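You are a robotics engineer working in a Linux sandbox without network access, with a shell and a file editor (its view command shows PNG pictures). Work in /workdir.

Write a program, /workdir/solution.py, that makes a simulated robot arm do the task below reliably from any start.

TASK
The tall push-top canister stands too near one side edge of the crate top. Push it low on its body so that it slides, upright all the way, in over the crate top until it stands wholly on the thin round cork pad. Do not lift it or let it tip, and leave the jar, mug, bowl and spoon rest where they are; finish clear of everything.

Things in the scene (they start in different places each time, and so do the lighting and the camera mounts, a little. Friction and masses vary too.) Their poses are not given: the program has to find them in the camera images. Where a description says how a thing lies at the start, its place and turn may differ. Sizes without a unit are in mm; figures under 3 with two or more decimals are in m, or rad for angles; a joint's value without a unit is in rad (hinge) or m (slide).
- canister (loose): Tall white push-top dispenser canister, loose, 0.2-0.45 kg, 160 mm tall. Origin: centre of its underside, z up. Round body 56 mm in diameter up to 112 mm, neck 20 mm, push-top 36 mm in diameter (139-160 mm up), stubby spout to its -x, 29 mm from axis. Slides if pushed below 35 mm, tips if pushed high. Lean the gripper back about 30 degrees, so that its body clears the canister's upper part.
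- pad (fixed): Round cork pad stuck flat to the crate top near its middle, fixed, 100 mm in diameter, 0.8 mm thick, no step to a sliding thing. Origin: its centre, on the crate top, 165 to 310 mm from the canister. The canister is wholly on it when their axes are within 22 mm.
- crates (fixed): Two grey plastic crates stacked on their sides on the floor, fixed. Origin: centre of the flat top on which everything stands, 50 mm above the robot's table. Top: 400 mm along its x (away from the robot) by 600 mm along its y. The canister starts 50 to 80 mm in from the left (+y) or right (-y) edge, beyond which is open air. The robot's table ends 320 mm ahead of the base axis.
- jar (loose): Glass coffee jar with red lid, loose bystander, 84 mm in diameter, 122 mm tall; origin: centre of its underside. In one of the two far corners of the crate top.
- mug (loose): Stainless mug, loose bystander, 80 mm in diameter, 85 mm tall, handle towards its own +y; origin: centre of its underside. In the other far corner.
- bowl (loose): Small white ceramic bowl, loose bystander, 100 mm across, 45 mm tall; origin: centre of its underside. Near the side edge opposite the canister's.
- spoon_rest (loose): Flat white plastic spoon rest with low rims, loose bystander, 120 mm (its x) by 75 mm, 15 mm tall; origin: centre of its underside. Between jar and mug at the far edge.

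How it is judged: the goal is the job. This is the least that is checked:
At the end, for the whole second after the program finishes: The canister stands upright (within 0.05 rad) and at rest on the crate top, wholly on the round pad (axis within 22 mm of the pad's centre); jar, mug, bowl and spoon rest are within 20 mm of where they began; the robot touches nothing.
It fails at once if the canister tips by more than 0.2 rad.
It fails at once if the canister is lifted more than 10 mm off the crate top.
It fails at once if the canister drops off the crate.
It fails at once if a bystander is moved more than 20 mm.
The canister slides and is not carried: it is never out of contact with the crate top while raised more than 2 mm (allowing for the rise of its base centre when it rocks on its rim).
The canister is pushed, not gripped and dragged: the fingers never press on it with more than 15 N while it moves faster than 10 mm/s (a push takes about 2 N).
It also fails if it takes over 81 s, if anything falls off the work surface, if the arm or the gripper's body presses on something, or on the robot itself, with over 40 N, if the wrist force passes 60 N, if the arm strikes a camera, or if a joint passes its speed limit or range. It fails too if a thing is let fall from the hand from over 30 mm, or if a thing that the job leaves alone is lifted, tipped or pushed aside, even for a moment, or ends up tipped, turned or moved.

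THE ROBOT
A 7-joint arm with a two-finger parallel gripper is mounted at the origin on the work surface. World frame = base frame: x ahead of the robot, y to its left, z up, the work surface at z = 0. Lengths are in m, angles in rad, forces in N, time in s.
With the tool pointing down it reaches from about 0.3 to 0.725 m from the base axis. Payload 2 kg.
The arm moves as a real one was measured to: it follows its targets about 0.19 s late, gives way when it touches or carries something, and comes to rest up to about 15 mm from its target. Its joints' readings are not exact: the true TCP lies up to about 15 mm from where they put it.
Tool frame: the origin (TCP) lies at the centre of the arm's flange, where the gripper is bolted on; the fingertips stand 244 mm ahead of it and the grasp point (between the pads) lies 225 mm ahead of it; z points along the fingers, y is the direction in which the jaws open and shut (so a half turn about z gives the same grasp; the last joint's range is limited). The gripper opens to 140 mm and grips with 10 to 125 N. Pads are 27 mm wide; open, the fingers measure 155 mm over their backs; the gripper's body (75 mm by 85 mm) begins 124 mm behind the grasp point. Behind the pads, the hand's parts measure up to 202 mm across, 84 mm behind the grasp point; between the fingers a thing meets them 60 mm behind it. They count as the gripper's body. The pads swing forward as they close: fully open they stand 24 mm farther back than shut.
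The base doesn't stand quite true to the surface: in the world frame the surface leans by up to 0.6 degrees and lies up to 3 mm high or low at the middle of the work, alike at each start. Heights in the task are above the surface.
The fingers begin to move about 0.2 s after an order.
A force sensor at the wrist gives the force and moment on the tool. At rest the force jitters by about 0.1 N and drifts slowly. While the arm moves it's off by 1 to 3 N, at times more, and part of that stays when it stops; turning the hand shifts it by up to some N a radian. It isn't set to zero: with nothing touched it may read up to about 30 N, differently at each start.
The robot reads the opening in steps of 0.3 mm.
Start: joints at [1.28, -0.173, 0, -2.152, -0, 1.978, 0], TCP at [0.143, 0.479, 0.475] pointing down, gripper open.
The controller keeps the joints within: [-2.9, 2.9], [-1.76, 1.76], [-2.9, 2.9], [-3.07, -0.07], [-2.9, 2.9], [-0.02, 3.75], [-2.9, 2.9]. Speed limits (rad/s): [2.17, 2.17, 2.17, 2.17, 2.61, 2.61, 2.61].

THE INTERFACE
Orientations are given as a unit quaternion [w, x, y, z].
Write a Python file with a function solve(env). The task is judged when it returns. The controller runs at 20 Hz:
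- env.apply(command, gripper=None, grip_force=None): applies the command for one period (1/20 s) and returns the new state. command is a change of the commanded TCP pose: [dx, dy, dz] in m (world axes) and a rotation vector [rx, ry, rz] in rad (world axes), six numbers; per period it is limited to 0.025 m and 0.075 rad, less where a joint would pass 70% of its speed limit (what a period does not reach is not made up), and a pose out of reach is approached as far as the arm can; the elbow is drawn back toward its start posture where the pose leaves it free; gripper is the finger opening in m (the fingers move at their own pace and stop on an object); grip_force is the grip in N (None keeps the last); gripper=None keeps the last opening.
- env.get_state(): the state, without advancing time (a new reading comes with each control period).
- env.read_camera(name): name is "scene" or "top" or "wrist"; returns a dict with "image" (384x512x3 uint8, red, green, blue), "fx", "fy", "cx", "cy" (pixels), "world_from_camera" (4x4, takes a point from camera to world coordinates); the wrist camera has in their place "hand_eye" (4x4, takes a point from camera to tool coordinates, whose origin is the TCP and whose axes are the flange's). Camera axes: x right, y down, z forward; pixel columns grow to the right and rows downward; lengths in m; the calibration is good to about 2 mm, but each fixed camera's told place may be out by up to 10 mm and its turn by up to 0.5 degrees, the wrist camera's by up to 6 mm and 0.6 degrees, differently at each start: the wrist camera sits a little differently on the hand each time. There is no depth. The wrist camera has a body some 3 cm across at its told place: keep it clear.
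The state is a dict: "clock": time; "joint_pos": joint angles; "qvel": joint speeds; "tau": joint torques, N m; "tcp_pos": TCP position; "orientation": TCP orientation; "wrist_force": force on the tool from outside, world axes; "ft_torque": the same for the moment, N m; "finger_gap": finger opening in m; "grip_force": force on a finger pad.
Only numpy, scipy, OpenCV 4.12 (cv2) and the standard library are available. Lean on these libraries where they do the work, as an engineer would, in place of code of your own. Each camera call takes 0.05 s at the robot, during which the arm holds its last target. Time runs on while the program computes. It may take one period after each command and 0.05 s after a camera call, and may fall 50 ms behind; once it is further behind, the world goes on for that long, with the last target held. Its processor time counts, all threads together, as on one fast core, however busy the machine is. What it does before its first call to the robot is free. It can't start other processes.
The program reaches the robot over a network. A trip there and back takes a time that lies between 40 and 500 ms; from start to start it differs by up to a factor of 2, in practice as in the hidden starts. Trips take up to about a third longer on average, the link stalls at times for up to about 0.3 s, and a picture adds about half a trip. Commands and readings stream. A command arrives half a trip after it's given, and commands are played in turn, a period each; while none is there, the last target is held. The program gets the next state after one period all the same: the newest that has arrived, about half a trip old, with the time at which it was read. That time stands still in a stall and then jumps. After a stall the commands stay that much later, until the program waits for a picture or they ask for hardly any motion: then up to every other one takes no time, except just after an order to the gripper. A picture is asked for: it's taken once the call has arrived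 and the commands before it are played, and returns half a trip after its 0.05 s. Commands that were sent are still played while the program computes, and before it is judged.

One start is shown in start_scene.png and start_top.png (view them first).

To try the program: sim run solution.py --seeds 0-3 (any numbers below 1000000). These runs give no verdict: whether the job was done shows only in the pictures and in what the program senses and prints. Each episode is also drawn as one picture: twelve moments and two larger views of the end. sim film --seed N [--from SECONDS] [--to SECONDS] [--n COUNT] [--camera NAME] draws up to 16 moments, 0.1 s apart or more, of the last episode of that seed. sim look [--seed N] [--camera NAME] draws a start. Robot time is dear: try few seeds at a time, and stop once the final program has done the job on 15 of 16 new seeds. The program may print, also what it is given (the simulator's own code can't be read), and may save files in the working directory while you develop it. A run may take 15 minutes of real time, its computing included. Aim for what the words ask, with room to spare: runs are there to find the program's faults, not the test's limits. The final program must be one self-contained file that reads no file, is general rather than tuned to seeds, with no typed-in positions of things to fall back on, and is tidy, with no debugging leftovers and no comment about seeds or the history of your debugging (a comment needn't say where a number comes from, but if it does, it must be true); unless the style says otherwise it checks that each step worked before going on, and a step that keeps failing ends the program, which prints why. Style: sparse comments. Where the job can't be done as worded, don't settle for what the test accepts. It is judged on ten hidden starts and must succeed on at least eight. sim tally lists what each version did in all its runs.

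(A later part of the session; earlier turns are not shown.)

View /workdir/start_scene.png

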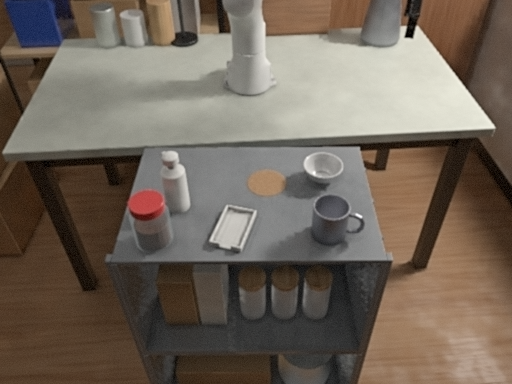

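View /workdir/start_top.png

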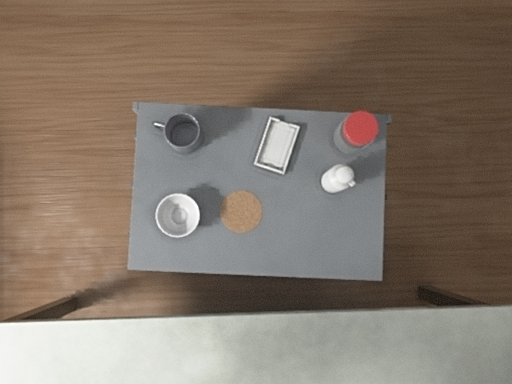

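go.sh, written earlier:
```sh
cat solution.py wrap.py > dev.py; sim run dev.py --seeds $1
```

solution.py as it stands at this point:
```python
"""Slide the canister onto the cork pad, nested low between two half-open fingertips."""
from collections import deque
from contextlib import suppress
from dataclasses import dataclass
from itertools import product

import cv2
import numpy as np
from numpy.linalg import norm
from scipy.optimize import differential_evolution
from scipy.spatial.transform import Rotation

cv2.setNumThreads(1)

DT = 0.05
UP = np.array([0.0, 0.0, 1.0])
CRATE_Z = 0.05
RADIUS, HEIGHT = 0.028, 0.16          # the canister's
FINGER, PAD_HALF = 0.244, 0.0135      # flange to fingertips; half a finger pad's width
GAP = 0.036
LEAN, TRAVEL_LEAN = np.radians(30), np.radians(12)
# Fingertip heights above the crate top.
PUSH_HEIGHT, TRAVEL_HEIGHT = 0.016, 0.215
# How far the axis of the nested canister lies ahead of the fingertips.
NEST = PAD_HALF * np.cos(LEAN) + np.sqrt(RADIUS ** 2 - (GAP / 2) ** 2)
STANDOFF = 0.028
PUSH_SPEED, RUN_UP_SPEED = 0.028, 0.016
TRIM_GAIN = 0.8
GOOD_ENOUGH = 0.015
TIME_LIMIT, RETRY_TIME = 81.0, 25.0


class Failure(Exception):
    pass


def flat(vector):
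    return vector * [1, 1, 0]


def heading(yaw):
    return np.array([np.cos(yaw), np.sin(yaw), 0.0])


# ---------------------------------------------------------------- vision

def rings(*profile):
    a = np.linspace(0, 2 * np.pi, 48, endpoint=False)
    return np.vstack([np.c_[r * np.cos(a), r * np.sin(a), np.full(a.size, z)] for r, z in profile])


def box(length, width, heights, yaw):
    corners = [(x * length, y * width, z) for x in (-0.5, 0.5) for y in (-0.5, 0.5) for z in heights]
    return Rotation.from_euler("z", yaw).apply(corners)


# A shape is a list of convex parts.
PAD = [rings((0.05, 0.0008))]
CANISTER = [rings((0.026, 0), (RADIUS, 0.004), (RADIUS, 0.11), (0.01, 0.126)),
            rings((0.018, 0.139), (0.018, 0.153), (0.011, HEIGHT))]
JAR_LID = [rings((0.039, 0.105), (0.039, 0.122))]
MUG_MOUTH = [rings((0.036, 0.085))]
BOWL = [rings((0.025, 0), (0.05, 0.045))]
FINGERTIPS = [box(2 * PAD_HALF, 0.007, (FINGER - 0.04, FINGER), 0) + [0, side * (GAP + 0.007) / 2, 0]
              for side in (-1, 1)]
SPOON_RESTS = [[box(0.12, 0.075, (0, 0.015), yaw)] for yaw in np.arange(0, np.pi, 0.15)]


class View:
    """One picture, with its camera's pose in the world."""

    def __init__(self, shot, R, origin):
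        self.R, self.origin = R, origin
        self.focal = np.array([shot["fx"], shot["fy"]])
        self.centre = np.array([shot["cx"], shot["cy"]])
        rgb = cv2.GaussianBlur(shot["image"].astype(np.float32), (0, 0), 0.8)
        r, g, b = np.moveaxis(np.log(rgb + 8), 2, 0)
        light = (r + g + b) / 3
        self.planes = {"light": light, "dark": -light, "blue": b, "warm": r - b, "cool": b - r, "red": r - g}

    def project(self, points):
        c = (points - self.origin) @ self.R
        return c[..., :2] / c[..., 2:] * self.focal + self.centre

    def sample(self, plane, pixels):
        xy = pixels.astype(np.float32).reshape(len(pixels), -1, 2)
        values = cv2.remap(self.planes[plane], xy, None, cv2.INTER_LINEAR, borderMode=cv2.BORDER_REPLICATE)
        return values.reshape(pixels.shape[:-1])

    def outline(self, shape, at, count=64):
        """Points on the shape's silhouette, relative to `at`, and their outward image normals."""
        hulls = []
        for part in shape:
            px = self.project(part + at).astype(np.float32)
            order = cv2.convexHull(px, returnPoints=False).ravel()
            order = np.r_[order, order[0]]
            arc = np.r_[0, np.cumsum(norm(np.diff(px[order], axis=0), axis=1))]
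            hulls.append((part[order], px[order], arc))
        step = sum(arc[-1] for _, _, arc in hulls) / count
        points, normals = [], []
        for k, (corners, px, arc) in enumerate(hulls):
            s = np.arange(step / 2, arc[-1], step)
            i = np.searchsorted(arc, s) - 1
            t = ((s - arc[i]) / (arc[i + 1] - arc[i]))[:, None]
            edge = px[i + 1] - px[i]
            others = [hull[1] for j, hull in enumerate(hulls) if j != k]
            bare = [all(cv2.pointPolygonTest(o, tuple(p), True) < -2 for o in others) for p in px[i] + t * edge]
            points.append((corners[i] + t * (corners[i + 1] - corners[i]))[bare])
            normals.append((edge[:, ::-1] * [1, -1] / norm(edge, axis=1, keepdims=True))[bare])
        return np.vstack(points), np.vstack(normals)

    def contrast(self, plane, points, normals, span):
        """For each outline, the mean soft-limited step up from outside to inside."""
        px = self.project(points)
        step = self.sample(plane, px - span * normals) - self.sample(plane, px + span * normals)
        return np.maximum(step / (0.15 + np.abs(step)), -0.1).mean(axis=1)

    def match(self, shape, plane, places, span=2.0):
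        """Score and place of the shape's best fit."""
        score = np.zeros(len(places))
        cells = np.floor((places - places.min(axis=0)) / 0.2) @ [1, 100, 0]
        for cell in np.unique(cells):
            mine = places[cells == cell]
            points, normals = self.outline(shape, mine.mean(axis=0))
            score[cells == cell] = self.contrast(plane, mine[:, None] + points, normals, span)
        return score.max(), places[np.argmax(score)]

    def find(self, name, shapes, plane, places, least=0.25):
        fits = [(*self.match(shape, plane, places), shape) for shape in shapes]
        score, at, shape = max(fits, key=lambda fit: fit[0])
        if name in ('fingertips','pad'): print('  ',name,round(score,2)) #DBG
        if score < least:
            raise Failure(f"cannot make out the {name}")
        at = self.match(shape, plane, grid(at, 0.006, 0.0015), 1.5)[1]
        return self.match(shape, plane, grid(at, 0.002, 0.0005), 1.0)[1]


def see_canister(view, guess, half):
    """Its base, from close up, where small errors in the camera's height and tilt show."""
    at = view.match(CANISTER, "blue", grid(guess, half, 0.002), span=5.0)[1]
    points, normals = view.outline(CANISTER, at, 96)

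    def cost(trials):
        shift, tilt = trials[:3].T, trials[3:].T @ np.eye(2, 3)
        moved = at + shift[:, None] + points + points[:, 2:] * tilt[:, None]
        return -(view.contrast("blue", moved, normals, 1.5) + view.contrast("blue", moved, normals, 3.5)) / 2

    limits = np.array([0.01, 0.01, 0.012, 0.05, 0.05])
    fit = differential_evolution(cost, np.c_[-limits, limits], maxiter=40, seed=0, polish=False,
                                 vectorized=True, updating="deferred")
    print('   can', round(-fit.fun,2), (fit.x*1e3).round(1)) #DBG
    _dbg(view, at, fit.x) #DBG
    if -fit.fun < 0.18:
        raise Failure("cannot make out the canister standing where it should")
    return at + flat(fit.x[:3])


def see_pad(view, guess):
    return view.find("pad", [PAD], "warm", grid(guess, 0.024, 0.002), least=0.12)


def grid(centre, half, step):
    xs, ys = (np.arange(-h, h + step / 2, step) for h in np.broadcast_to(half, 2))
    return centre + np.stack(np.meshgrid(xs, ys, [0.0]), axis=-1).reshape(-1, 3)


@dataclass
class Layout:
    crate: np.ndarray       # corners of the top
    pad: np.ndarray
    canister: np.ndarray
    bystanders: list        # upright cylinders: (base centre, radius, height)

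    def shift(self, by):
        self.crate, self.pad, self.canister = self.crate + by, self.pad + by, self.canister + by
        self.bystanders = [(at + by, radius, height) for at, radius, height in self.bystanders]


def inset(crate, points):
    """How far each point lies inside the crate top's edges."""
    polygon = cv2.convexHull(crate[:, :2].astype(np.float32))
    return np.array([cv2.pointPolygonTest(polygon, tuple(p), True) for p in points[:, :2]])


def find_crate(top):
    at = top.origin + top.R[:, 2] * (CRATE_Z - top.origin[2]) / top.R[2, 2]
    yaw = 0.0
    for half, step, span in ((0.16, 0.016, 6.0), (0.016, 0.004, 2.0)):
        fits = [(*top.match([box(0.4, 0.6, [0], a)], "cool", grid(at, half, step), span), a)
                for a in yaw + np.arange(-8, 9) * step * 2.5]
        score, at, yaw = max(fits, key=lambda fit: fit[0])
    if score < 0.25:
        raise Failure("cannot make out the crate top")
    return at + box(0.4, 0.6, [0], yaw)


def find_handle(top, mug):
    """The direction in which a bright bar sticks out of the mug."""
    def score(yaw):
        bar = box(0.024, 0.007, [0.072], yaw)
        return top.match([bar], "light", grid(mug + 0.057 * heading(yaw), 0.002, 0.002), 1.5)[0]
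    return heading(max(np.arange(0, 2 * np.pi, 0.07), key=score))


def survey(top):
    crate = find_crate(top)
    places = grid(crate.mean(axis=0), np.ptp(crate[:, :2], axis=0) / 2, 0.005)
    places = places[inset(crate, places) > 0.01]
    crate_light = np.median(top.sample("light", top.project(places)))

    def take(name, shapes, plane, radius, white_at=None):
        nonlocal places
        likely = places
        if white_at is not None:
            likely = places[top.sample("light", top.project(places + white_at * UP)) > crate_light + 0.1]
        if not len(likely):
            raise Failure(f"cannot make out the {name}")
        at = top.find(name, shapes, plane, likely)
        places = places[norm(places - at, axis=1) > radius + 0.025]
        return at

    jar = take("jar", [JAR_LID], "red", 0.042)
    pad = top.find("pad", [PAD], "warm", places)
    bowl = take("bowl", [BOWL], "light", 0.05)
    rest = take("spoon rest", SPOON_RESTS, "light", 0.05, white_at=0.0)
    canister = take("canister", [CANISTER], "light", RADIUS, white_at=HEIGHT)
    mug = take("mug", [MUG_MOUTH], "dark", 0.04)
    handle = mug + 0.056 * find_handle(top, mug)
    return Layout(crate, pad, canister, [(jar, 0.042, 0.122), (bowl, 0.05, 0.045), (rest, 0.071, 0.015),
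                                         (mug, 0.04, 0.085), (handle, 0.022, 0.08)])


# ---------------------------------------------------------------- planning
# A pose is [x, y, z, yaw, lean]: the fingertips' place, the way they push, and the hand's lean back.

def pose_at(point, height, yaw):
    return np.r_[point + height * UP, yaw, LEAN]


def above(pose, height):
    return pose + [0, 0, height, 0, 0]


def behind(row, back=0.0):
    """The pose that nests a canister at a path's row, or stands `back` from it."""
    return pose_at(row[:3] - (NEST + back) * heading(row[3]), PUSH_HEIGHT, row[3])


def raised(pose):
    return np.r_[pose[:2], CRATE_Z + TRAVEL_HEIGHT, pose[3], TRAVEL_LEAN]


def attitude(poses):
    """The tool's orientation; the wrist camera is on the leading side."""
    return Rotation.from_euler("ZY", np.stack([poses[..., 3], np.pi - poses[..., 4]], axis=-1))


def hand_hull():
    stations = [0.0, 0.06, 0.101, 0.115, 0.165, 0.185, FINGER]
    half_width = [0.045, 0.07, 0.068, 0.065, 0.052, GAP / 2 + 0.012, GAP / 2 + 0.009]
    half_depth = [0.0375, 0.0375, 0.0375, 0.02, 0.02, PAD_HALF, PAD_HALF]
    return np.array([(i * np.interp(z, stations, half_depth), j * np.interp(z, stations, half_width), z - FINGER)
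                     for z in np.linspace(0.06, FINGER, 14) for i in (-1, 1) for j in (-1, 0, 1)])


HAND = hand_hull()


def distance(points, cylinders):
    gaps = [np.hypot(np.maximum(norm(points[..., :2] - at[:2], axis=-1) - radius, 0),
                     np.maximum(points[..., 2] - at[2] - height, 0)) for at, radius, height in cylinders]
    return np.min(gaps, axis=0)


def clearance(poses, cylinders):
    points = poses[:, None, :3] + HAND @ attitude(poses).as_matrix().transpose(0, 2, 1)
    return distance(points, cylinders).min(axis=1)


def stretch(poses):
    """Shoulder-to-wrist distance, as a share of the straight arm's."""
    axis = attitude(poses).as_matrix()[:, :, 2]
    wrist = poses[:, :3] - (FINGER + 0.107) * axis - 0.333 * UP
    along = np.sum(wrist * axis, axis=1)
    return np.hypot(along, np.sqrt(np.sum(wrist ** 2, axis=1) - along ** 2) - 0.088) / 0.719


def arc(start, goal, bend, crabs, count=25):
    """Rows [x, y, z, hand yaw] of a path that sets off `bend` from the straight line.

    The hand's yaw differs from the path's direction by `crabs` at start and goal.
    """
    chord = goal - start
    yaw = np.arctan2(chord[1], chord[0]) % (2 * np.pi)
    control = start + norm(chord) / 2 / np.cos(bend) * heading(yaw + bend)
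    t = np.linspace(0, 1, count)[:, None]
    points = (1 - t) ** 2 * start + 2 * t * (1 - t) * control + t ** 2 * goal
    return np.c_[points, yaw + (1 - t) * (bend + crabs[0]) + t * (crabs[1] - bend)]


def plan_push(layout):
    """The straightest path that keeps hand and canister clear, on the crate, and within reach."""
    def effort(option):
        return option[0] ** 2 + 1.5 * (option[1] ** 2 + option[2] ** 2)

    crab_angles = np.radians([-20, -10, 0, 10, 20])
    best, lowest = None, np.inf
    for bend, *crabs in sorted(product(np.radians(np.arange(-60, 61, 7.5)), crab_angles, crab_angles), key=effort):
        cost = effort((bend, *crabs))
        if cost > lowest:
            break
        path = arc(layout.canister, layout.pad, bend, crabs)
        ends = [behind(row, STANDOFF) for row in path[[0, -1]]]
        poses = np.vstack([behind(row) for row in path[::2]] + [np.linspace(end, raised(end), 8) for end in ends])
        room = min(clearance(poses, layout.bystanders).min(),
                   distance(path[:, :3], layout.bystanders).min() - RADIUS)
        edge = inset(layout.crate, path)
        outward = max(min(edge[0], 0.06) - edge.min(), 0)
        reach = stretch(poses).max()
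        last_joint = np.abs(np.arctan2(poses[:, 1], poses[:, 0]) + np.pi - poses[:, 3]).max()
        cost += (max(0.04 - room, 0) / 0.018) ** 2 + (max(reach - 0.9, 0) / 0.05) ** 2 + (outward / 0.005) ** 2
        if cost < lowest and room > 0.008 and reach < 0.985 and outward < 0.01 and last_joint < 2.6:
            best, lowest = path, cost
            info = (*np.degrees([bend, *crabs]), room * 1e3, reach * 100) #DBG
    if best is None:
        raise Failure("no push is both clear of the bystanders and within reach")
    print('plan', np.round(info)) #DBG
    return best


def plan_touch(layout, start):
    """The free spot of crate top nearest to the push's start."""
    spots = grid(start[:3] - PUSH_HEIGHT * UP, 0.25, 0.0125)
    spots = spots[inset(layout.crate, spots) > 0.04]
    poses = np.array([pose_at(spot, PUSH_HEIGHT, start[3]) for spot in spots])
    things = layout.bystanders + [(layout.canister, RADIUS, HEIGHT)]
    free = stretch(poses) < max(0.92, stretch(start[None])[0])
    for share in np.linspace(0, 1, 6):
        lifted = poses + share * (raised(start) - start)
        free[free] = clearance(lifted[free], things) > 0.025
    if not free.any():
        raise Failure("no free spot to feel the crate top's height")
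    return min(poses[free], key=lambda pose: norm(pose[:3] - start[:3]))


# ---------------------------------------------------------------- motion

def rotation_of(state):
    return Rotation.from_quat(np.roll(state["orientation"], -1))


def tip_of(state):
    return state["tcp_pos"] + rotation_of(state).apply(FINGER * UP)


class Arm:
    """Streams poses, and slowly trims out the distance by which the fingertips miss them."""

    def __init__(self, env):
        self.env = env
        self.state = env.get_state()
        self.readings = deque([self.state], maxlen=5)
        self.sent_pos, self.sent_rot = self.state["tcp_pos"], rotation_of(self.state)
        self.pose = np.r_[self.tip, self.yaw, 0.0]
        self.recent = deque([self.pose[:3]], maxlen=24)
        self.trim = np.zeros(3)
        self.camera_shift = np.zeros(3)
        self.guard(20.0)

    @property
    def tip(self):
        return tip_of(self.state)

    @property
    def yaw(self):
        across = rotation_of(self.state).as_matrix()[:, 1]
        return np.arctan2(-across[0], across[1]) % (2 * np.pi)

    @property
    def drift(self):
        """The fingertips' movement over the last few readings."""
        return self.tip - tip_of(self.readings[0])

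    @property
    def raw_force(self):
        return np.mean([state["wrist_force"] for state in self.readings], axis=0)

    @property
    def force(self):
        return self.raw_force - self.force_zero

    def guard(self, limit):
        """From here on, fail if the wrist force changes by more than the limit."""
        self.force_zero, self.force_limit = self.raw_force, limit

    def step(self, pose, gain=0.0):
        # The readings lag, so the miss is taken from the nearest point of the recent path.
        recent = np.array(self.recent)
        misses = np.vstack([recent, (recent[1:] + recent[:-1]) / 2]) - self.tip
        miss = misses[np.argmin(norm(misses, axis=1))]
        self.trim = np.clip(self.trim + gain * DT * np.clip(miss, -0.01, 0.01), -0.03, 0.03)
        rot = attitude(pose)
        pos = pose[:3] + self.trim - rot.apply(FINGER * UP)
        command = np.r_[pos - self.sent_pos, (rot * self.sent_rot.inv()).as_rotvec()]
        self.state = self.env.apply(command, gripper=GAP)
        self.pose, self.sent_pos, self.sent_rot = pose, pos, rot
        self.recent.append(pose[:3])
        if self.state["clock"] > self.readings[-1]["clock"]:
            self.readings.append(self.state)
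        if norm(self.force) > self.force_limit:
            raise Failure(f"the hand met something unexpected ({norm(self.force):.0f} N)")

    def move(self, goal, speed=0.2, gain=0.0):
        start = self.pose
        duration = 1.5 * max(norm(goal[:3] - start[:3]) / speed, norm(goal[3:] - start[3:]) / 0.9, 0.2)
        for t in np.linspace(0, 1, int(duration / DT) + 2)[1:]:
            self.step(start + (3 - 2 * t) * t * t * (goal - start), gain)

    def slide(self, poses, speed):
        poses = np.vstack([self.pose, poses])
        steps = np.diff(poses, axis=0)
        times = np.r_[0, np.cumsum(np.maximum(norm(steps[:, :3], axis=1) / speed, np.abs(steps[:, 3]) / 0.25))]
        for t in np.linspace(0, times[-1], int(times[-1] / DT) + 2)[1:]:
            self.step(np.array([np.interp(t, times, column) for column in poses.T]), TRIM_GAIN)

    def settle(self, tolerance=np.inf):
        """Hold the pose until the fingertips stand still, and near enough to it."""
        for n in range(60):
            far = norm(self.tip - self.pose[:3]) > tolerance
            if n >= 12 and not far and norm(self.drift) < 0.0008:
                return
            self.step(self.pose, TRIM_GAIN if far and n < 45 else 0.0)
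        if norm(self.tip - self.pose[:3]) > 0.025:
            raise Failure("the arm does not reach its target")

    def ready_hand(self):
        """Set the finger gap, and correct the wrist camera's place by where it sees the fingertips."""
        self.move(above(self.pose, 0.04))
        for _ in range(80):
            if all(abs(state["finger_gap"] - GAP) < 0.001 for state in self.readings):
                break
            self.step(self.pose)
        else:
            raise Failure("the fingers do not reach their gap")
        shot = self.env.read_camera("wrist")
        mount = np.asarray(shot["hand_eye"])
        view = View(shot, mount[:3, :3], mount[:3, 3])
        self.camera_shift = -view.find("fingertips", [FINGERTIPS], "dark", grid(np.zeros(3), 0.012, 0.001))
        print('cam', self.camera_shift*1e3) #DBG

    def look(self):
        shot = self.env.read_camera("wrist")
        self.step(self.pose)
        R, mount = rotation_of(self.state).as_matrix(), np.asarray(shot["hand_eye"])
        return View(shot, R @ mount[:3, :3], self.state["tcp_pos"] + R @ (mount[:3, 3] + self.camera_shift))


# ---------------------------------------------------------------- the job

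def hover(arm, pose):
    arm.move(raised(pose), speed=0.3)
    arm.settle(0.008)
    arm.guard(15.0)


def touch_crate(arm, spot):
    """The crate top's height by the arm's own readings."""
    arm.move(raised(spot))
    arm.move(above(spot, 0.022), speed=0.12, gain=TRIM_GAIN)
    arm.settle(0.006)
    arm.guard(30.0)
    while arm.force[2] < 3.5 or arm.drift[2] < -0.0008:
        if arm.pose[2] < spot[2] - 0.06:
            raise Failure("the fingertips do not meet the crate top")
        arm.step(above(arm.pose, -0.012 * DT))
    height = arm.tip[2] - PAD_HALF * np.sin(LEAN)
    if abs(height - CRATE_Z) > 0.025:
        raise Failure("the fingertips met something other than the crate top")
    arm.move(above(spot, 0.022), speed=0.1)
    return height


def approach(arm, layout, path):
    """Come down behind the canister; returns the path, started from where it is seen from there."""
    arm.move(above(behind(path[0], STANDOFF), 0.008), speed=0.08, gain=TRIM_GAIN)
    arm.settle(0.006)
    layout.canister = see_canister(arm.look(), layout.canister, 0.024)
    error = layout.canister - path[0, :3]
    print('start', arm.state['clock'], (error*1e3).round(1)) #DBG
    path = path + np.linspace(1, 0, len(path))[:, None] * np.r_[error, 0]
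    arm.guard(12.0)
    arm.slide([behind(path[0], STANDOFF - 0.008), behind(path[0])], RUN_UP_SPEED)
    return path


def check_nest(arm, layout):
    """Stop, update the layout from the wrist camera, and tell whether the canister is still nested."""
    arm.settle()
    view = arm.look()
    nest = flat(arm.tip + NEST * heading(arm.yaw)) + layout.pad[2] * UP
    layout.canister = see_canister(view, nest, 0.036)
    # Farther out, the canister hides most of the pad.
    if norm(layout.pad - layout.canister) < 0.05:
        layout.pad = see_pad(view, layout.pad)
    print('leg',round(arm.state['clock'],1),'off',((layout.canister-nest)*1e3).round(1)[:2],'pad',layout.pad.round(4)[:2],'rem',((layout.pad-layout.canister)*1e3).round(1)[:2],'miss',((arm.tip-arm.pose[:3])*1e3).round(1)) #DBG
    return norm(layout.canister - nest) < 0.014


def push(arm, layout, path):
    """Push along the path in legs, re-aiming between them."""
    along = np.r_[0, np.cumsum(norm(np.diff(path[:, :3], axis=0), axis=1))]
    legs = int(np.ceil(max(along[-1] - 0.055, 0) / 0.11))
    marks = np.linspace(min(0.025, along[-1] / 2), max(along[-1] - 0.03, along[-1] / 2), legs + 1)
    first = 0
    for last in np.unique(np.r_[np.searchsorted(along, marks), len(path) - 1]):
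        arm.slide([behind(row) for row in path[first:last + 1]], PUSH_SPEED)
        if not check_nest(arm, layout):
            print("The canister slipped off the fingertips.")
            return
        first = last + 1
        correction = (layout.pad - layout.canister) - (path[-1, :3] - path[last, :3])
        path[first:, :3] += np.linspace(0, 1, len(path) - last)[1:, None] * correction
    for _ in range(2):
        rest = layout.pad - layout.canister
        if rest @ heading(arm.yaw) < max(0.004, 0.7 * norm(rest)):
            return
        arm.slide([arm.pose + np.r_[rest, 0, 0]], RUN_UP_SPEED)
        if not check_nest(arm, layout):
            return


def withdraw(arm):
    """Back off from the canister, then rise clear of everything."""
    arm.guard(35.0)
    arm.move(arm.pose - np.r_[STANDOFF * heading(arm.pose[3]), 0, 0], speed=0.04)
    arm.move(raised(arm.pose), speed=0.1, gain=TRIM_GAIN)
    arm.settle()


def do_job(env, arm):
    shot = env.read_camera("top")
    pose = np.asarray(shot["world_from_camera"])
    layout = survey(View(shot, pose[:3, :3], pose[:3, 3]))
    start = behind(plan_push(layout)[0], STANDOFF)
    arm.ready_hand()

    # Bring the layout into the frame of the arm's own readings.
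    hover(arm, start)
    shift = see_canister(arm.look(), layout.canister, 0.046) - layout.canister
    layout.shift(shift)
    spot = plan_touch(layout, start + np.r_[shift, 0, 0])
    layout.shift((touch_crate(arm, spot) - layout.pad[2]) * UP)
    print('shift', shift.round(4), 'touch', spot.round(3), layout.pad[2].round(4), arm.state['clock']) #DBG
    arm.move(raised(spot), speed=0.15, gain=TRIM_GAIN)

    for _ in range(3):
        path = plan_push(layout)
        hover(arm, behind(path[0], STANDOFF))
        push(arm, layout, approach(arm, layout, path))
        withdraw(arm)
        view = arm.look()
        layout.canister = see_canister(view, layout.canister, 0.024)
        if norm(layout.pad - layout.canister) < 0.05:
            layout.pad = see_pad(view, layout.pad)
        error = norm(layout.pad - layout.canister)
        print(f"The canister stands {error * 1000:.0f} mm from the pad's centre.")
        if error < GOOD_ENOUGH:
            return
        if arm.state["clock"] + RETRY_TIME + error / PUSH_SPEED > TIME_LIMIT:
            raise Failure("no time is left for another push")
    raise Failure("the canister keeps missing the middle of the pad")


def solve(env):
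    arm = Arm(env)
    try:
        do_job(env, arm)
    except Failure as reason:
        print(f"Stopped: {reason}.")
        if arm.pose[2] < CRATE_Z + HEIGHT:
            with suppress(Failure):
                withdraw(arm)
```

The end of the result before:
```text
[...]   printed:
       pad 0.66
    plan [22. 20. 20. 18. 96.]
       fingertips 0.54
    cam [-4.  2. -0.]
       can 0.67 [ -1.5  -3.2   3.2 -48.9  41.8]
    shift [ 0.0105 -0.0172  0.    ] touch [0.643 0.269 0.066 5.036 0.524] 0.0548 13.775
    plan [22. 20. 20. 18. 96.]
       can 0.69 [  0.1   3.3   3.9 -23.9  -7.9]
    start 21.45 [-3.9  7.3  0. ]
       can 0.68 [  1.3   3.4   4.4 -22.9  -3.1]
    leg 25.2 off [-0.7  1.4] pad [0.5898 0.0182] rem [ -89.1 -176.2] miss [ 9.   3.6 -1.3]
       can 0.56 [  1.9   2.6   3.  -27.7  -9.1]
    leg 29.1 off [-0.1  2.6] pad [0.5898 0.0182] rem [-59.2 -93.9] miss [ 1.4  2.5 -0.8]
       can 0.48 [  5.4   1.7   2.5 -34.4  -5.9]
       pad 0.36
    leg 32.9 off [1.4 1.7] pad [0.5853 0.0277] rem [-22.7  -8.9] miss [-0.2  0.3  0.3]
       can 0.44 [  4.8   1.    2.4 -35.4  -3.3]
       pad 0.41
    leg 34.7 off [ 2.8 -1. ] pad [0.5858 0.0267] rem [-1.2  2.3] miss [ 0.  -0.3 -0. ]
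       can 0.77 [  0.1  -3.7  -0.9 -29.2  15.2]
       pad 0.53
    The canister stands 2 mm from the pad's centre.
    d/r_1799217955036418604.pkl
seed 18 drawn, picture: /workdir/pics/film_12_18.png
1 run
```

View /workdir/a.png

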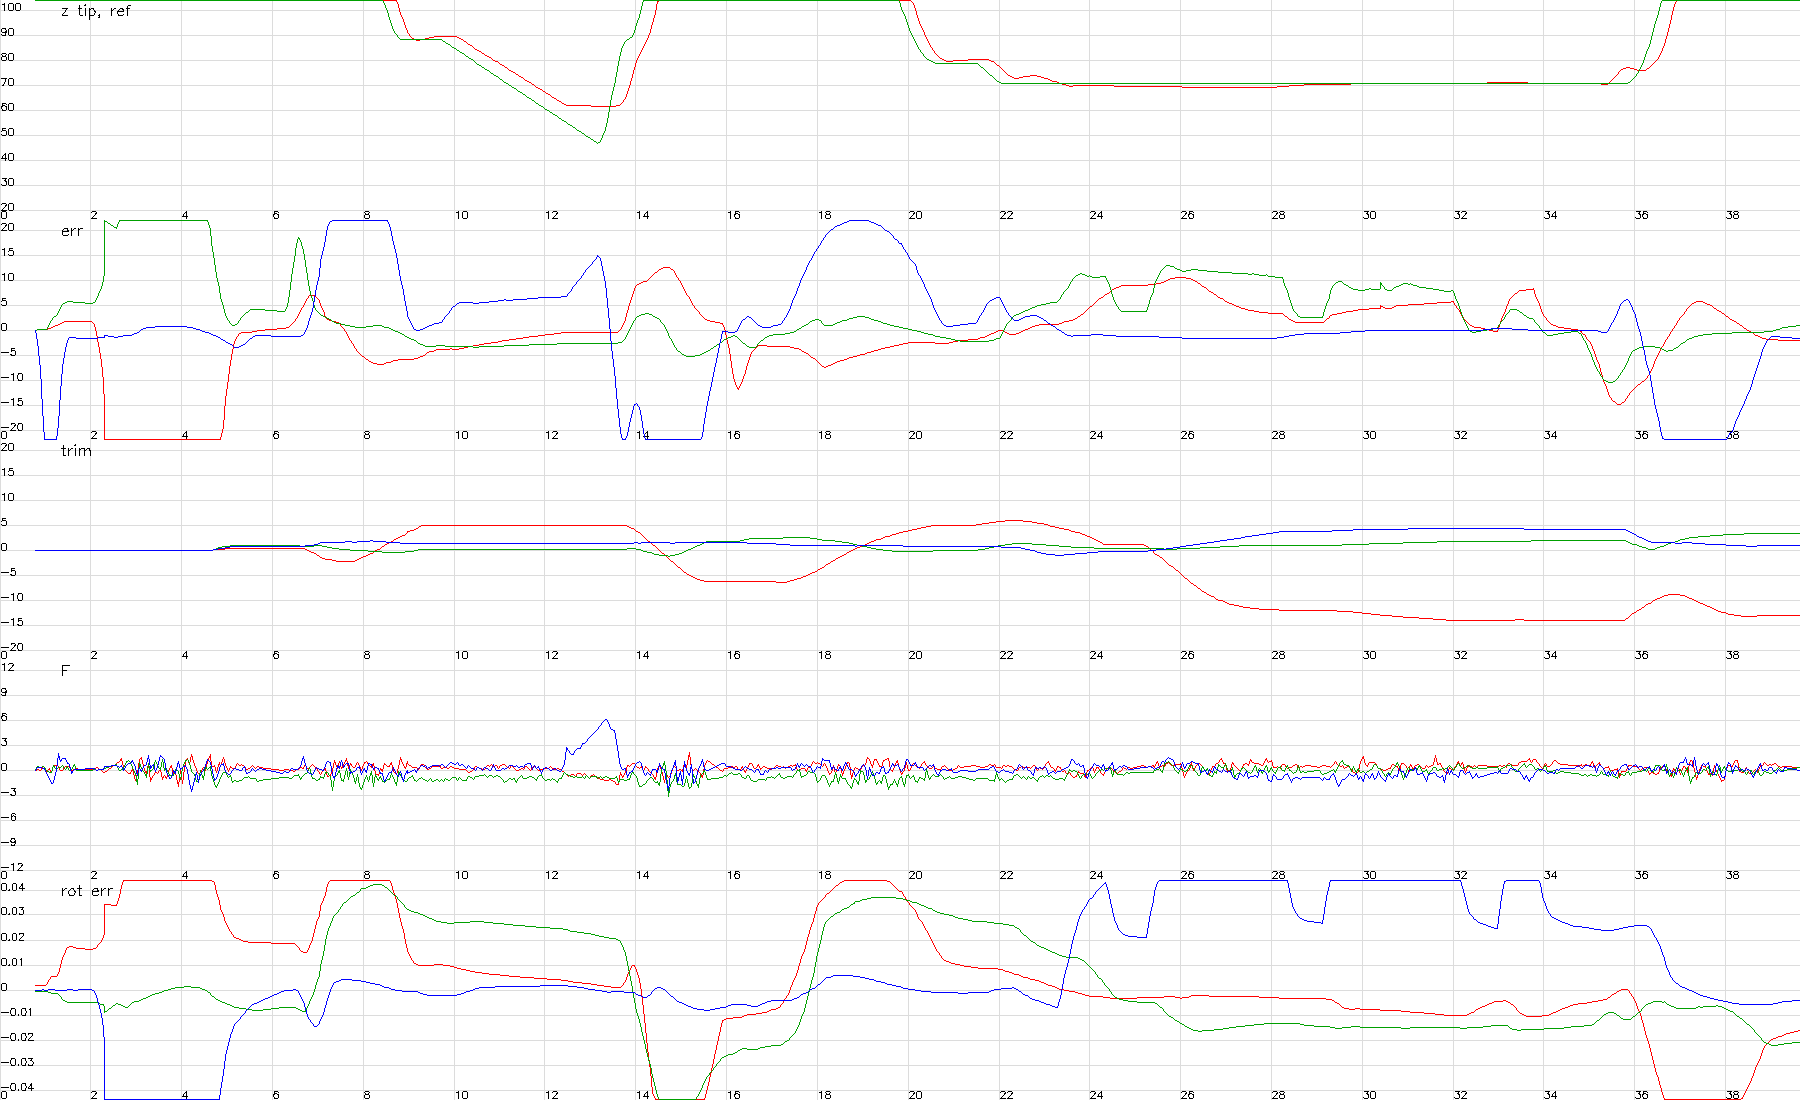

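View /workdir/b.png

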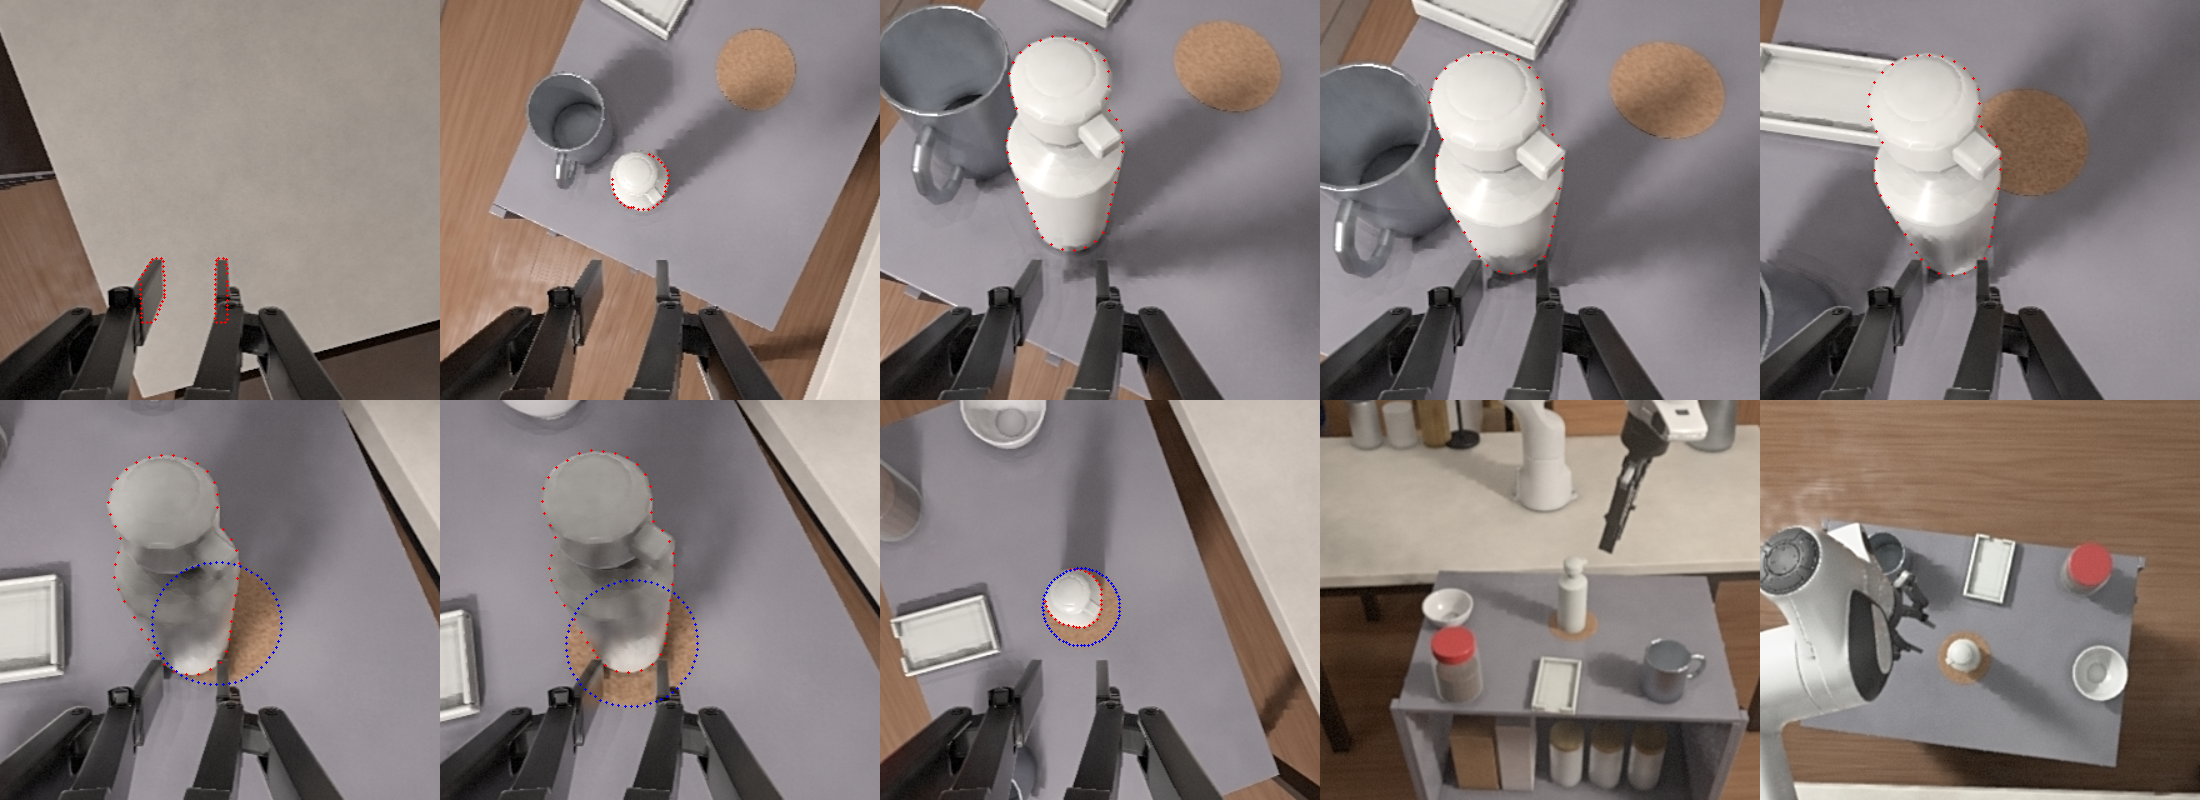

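```bash
cd /workdir; python3 - <<'E'
s=open('solution.py').read()
def rep(a,b):
    global s
    assert a in s,a
    s=s.replace(a,b)
rep("""        return -(view.contrast("blue", moved, normals, 1.5) + view.contrast("blue", moved, normals, 3.5)) / 2
""","""        score = np.mean([view.contrast("blue", moved, normals, span) for span in (1.5, 3.5)], axis=0)
        return 20 * np.sum(tilt ** 2, axis=1) - score
""")
rep("TRIM_GAIN = 0.8","TRIM_GAIN = 1.3")
rep("""    layout.canister = see_canister(arm.look(), layout.canister, 0.024)
    error = layout.canister - path[0, :3]
    print('start', arm.state['clock'], (error*1e3).round(1)) #DBG
    path = path + np.linspace(1, 0, len(path))[:, None] * np.r_[error, 0]
""","""    shift = see_canister(arm.look(), layout.canister, 0.024) - layout.canister
    print('start', arm.state['clock'], (shift*1e3).round(1)) #DBG
    layout.shift(shift)
    path = path + np.r_[shift, 0]
""")
rep("returns the path, started from where it is seen from there.","returns the path, corrected by the view from there.")
rep("""    layout.canister = see_canister(view, nest, 0.036)
    # Farther out, the canister hides most of the pad.
    if norm(layout.pad - layout.canister) < 0.05:
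        layout.pad = see_pad(view, layout.pad)
""","""    try:
        update(layout, view, nest)
    except Failure as reason:
        print(f"Taking a better look: {reason}.")
        return False
""")
rep("""def check_nest(""",'''def update(layout, view, expected):
    layout.canister = expected
    layout.canister = see_canister(view, expected, 0.036)
    # Farther out, the canister may hide most of the pad.
    if norm(layout.pad - layout.canister) < 0.05:
        layout.pad = view.find("pad", [PAD], "warm", grid(layout.pad, 0.024, 0.002), least=0.12)


def check_nest(''')
rep('''def see_pad(view, guess):
    return view.find("pad", [PAD], "warm", grid(guess, 0.024, 0.002), least=0.12)


''','')
rep("""        view = arm.look()
        layout.canister = see_canister(view, layout.canister, 0.024)
        if norm(layout.pad - layout.canister) < 0.05:
            layout.pad = see_pad(view, layout.pad)
""","""        update(layout, arm.look(), layout.canister)
""")
rep("""path[first:last + 1]], PUSH_SPEED)""","""path[first:last + 1]], PUSH_SPEED if first else RUN_UP_SPEED)""")
rep("""            print("The canister slipped off the fingertips.")""","""            print("The canister is not seen between the fingertips.")""")
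rep("""        correction = (layout.pad - layout.canister) - (path[-1, :3] - path[last, :3])
""","""        # The trim takes out a sideways miss, so the new aim leaves that part to it.
        across = heading(path[last, 3] + np.pi / 2)
        sideways = ((arm.tip - arm.pose[:3]) @ across) * across
        correction = (layout.pad - layout.canister + sideways) - (path[-1, :3] - path[last, :3])
""")
rep("""        print(f"Taking a better look: {reason}.")""","""        print(f"From close up: {reason}.")""")
open('solution.py','w').write(s)
E
cat > mo.py <<'E'
import sys,subprocess,cv2,numpy as np
o=[]
for i in range(-int(sys.argv[1]),0):
    subprocess.run(['python3','an.py',str(i)]); b=cv2.imread('b.png')
    b=np.hstack([b[r:r+400] for r in range(0,len(b),400)]); b=cv2.resize(b,None,fx=.45,fy=.45,interpolation=cv2.INTER_AREA)
    r=np.zeros((180,2178,3),np.uint8); w=min(2178,b.shape[1]); r[:,:w]=b[:,:w]; o.append(r)
cv2.imwrite('m.png',np.vstack(o))
E
sh go.sh 12,9,22,6; python3 mo.py 4; sim tally
```

View /workdir/m.png

View /workdir/a.png

```text
seed 12: ran (48.31 s, 0.78 s of it while the program computed)
  peaks (forces smoothed over 0.04 s; joint_speed as a share of its limit): {'wrist_N': 6.06, 'joint_speed': 0.39}
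  printed:
       pad 0.66
    plan [  0. -20. -20.  33.  89.]
       fingertips 0.54
    cam [ 1.00000000e+00 -8.67361738e-15 -0.00000000e+00]
       can 0.7 [-4.4  3.6 -3.1  0.1 -9. ]
    shift [ 0.0016 -0.0184  0.    ] touch [ 0.521 -0.219  0.066  1.578  0.524] 0.0475 18.4
    plan [  0. -20. -20.  33.  90.]
       can 0.44 [ 1.6 -8.6  6.2  2.5  7.3]
    start 27.775 [-0.4  1.4  0. ]
       can 0.51 [ 0.3 -7.1  5.6  2.9 12.8]
    leg 32.9 off [ 0.3 -1.1] pad [0.5281 0.0126] rem [-58.9 160.2] miss [ 2.7 -7.8  0.2]
       can 0.53 [-0.2 -6.3  5.7  5.  18.5]
    leg 36.2 off [-0.2 -2.3] pad [0.5281 0.0126] rem [-34.4  94.1] miss [ 1.3 -4.6  0. ]
       can 0.55 [ 1.3 -8.7  6.6 10.6 13.4]
       pad 0.31
    leg 39.8 off [-0.7 -2.7] pad [0.5301 0.0126] rem [-6.6 22.6] miss [ 1.1 -3.4 -0.1]
       can 0.57 [ 0.9 -8.1  5.9 10.6 14.8]
       pad 0.4
    leg 41.5 off [-1.1 -2.1] pad [0.5301 0.0136] rem [-0.5  0.2] miss [ 1.  -3.2 -0.1]
       can 0.68 [-2.1 -0.5  0.1 -0.  -4.3]
       pad 0.55
    The canister stands 3 mm from the pad's centre.
    d/r_1799218031950634150.pkl
seed 9: ran (51.55 s, 0.33 s of it while the program computed)
  peaks (forces smoothed over 0.04 s; joint_speed as a share of its limit): {'wrist_N': 5.69, 'joint_speed': 0.32}
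  printed:
       pad 0.65
    plan [ 0.  0.  0. 95. 83.]
       fingertips 0.53
    cam [-9.54097912e-15  3.50000000e+00 -0.00000000e+00]
       can 0.58 [-4.7  0.7 -5.4 -1.9  2.5]
    shift [-0.0087 -0.0153  0.    ] touch [ 0.62  -0.285  0.066  1.355  0.524] 0.0485 17.8917
    plan [ 0.  0.  0. 95. 84.]
       can 0.29 [-0.2 -1.7 -1.1  0.7 15.3]
    start 27.7667 [-2.2  4.3  0. ]
       can 0.35 [ 0.8 -3.7  0.   6.7 20. ]
    leg 33.0 off [-1.2  0.3] pad [0.564  0.0089] rem [ 55.8 242.7] miss [-2.5 -9.5 -0.1]
       can 0.36 [ 1.7 -6.3  1.2 -1.  15.3]
    leg 38.1 off [-0.3 -0.3] pad [0.564  0.0089] rem [ 29.6 134.3] miss [-1.  -4.6  0.2]
       can 0.38 [ 1.5 -4.2  0.  -6.  25.9]
       pad 0.29
    leg 43.0 off [-0.5 -0.2] pad [0.567  0.0069] rem [ 7.6 19.1] miss [-0.5 -3.4  0.4]
       can 0.37 [ 1.1 -1.8  0.5 -4.1 19.6]
       pad 0.37
    leg 44.7 off [-0.9  0.2] pad [0.5675 0.0074] rem [ 1.5 -1.1] miss [-1.3 -2.1  0.3]
       can 0.56 [ 1.  -2.  -3.5  3.2  6.7]
       pad 0.49
    The canister stands 3 mm from the pad's centre.
    d/r_1799218036041702990.pkl
seed 22: ran (36.27 s, 0.36 s of it while the program computed)
  peaks (forces smoothed over 0.04 s; joint_speed as a share of its limit): {'wrist_N': 5.93, 'joint_speed': 0.26}
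  printed:
       pad 0.66
    plan [ 0.  0.  0. 76. 78.]
       fingertips 0.56
    cam [-1.  2. -0.]
       can 0.73 [  5.3   0.1  -6.3 -11.8   6.3]
    shift [ 0.0153 -0.0059  0.    ] touch [0.546 0.162 0.066 4.743 0.524] 0.0525 13.5667
    plan [ 0.  0.  0. 76. 80.]
       can 0.64 [  3.9  -0.2  -3.1 -25.3  -7.5]
    start 20.9417 [-2.1  3.8  0. ]
       can 0.64 [  2.3  -0.3  -1.9 -21.5  -2.3]
    leg 25.4 off [ 0.3 -0.3] pad [0.5486 0.011 ] rem [  2.9 -62.6] miss [-0.8  8.9  0.1]
       can 0.65 [  2.4  -0.2  -2.6 -20.8  -5.1]
       pad 0.3
    leg 27.5 off [ 0.4 -0.2] pad [0.5466 0.015 ] rem [ -1.  -23.4] miss [-0.1  4.9  0.1]
       can 0.66 [  2.3   0.1  -1.9 -20.2  -3.1]
       pad 0.39
    leg 29.3 off [0.3 0.1] pad [0.5466 0.014 ] rem [-0.2 -0.9] miss [0.1 4.5 0.1]
       can 0.74 [  4.6  -3.8 -10.6 -13.2   8.1]
       pad 0.6
    The canister stands 3 mm from the pad's centre.
    d/r_1799218022879995224.pkl
seed 6: ran (57.8 s, 0.35 s of it while the program computed)
  peaks (forces smoothed over 0.04 s; joint_speed as a share of its limit): {'wrist_N': 6.56, 'joint_speed': 0.44}
  printed:
       pad 0.64
    plan [ 0.  0.  0. 43. 89.]
       fingertips 0.54
    cam [-1.5  2.5 -0. ]
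       can 0.54 [ 2.1 -5.5 -1.4 -4.1 12.5]
    shift [ 0.0021 -0.0075  0.    ] touch [ 0.455 -0.278  0.066  1.456  0.524] 0.0471 17.6833
    plan [ 0.  0.  0. 43. 90.]
       can 0.23 [ -5.    7.8  12.  -14.1   1.3]
    start 27.7167 [-29.  -16.2   0. ]
       can 0.32 [  1.2  -5.5   1.7 -11.4  32.6]
    leg 33.9 off [31.2  4.5] pad [ 0.5505 -0.0289] rem [ -4.4 221.8] miss [-0.4 -3.2  0.1]
    The canister is not seen between the fingertips.
       can 0.55 [  5.2   0.9   1.8 -11.6 -12.8]
    The canister stands 225 mm from the pad's centre.
    plan [-7.  0.  0. 43. 89.]
       can 0.25 [-0.8 -5.5  1.1 -9.5 24. ]
    start 45.875 [-0.8  4.5  0. ]
       can 0.27 [-1.9 -2.9 -7.7 11.5  0.5]
    leg 50.8 off [-35.9 -10.9] pad [ 0.5497 -0.0244] rem [ 31.  215.6] miss [-1.3 -8.   0.4]
    The canister is not seen between the fingertips.
       can 0.57 [-0.3 -2.6  1.8  0.9 -1.4]
    The canister stands 208 mm from the pad's centre.
    Stopped: no time is left for another push.
    d/r_1799218037902164010.pkl
seed 6 drawn, picture: /workdir/pics/film_16_6.png
seed 9 drawn, picture: /workdir/pics/film_16_9.png
seed 12 drawn, picture: /workdir/pics/film_16_12.png
seed 22 drawn, picture: /workdir/pics/film_16_22.png
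4 run
version 1, grab.py: 2 runs, on seeds 0-1; peak wrist force 0 N, highest fall 0 mm, largest shift of a thing to be left alone 0 mm
version 2, grab.py: 8 runs, on seeds 2-9; peak wrist force 0 N, highest fall 0 mm, largest shift of a thing to be left alone 0 mm
version 3, dev.py: 1 runs, on seeds 2; peak wrist force 7 N, highest fall 0 mm, largest shift of a thing to be left alone 0 mm
version 4, dev.py: 1 runs, on seeds 18; peak wrist force 6 N, highest fall 0 mm, largest shift of a thing to be left alone 0 mm
version 5, dev.py: 4 runs, on seeds 6,9,12,22; peak wrist force 7 N, highest fall 0 mm, largest shift of a thing to be left alone 0 mm
The program as it stands hasn't run.
```

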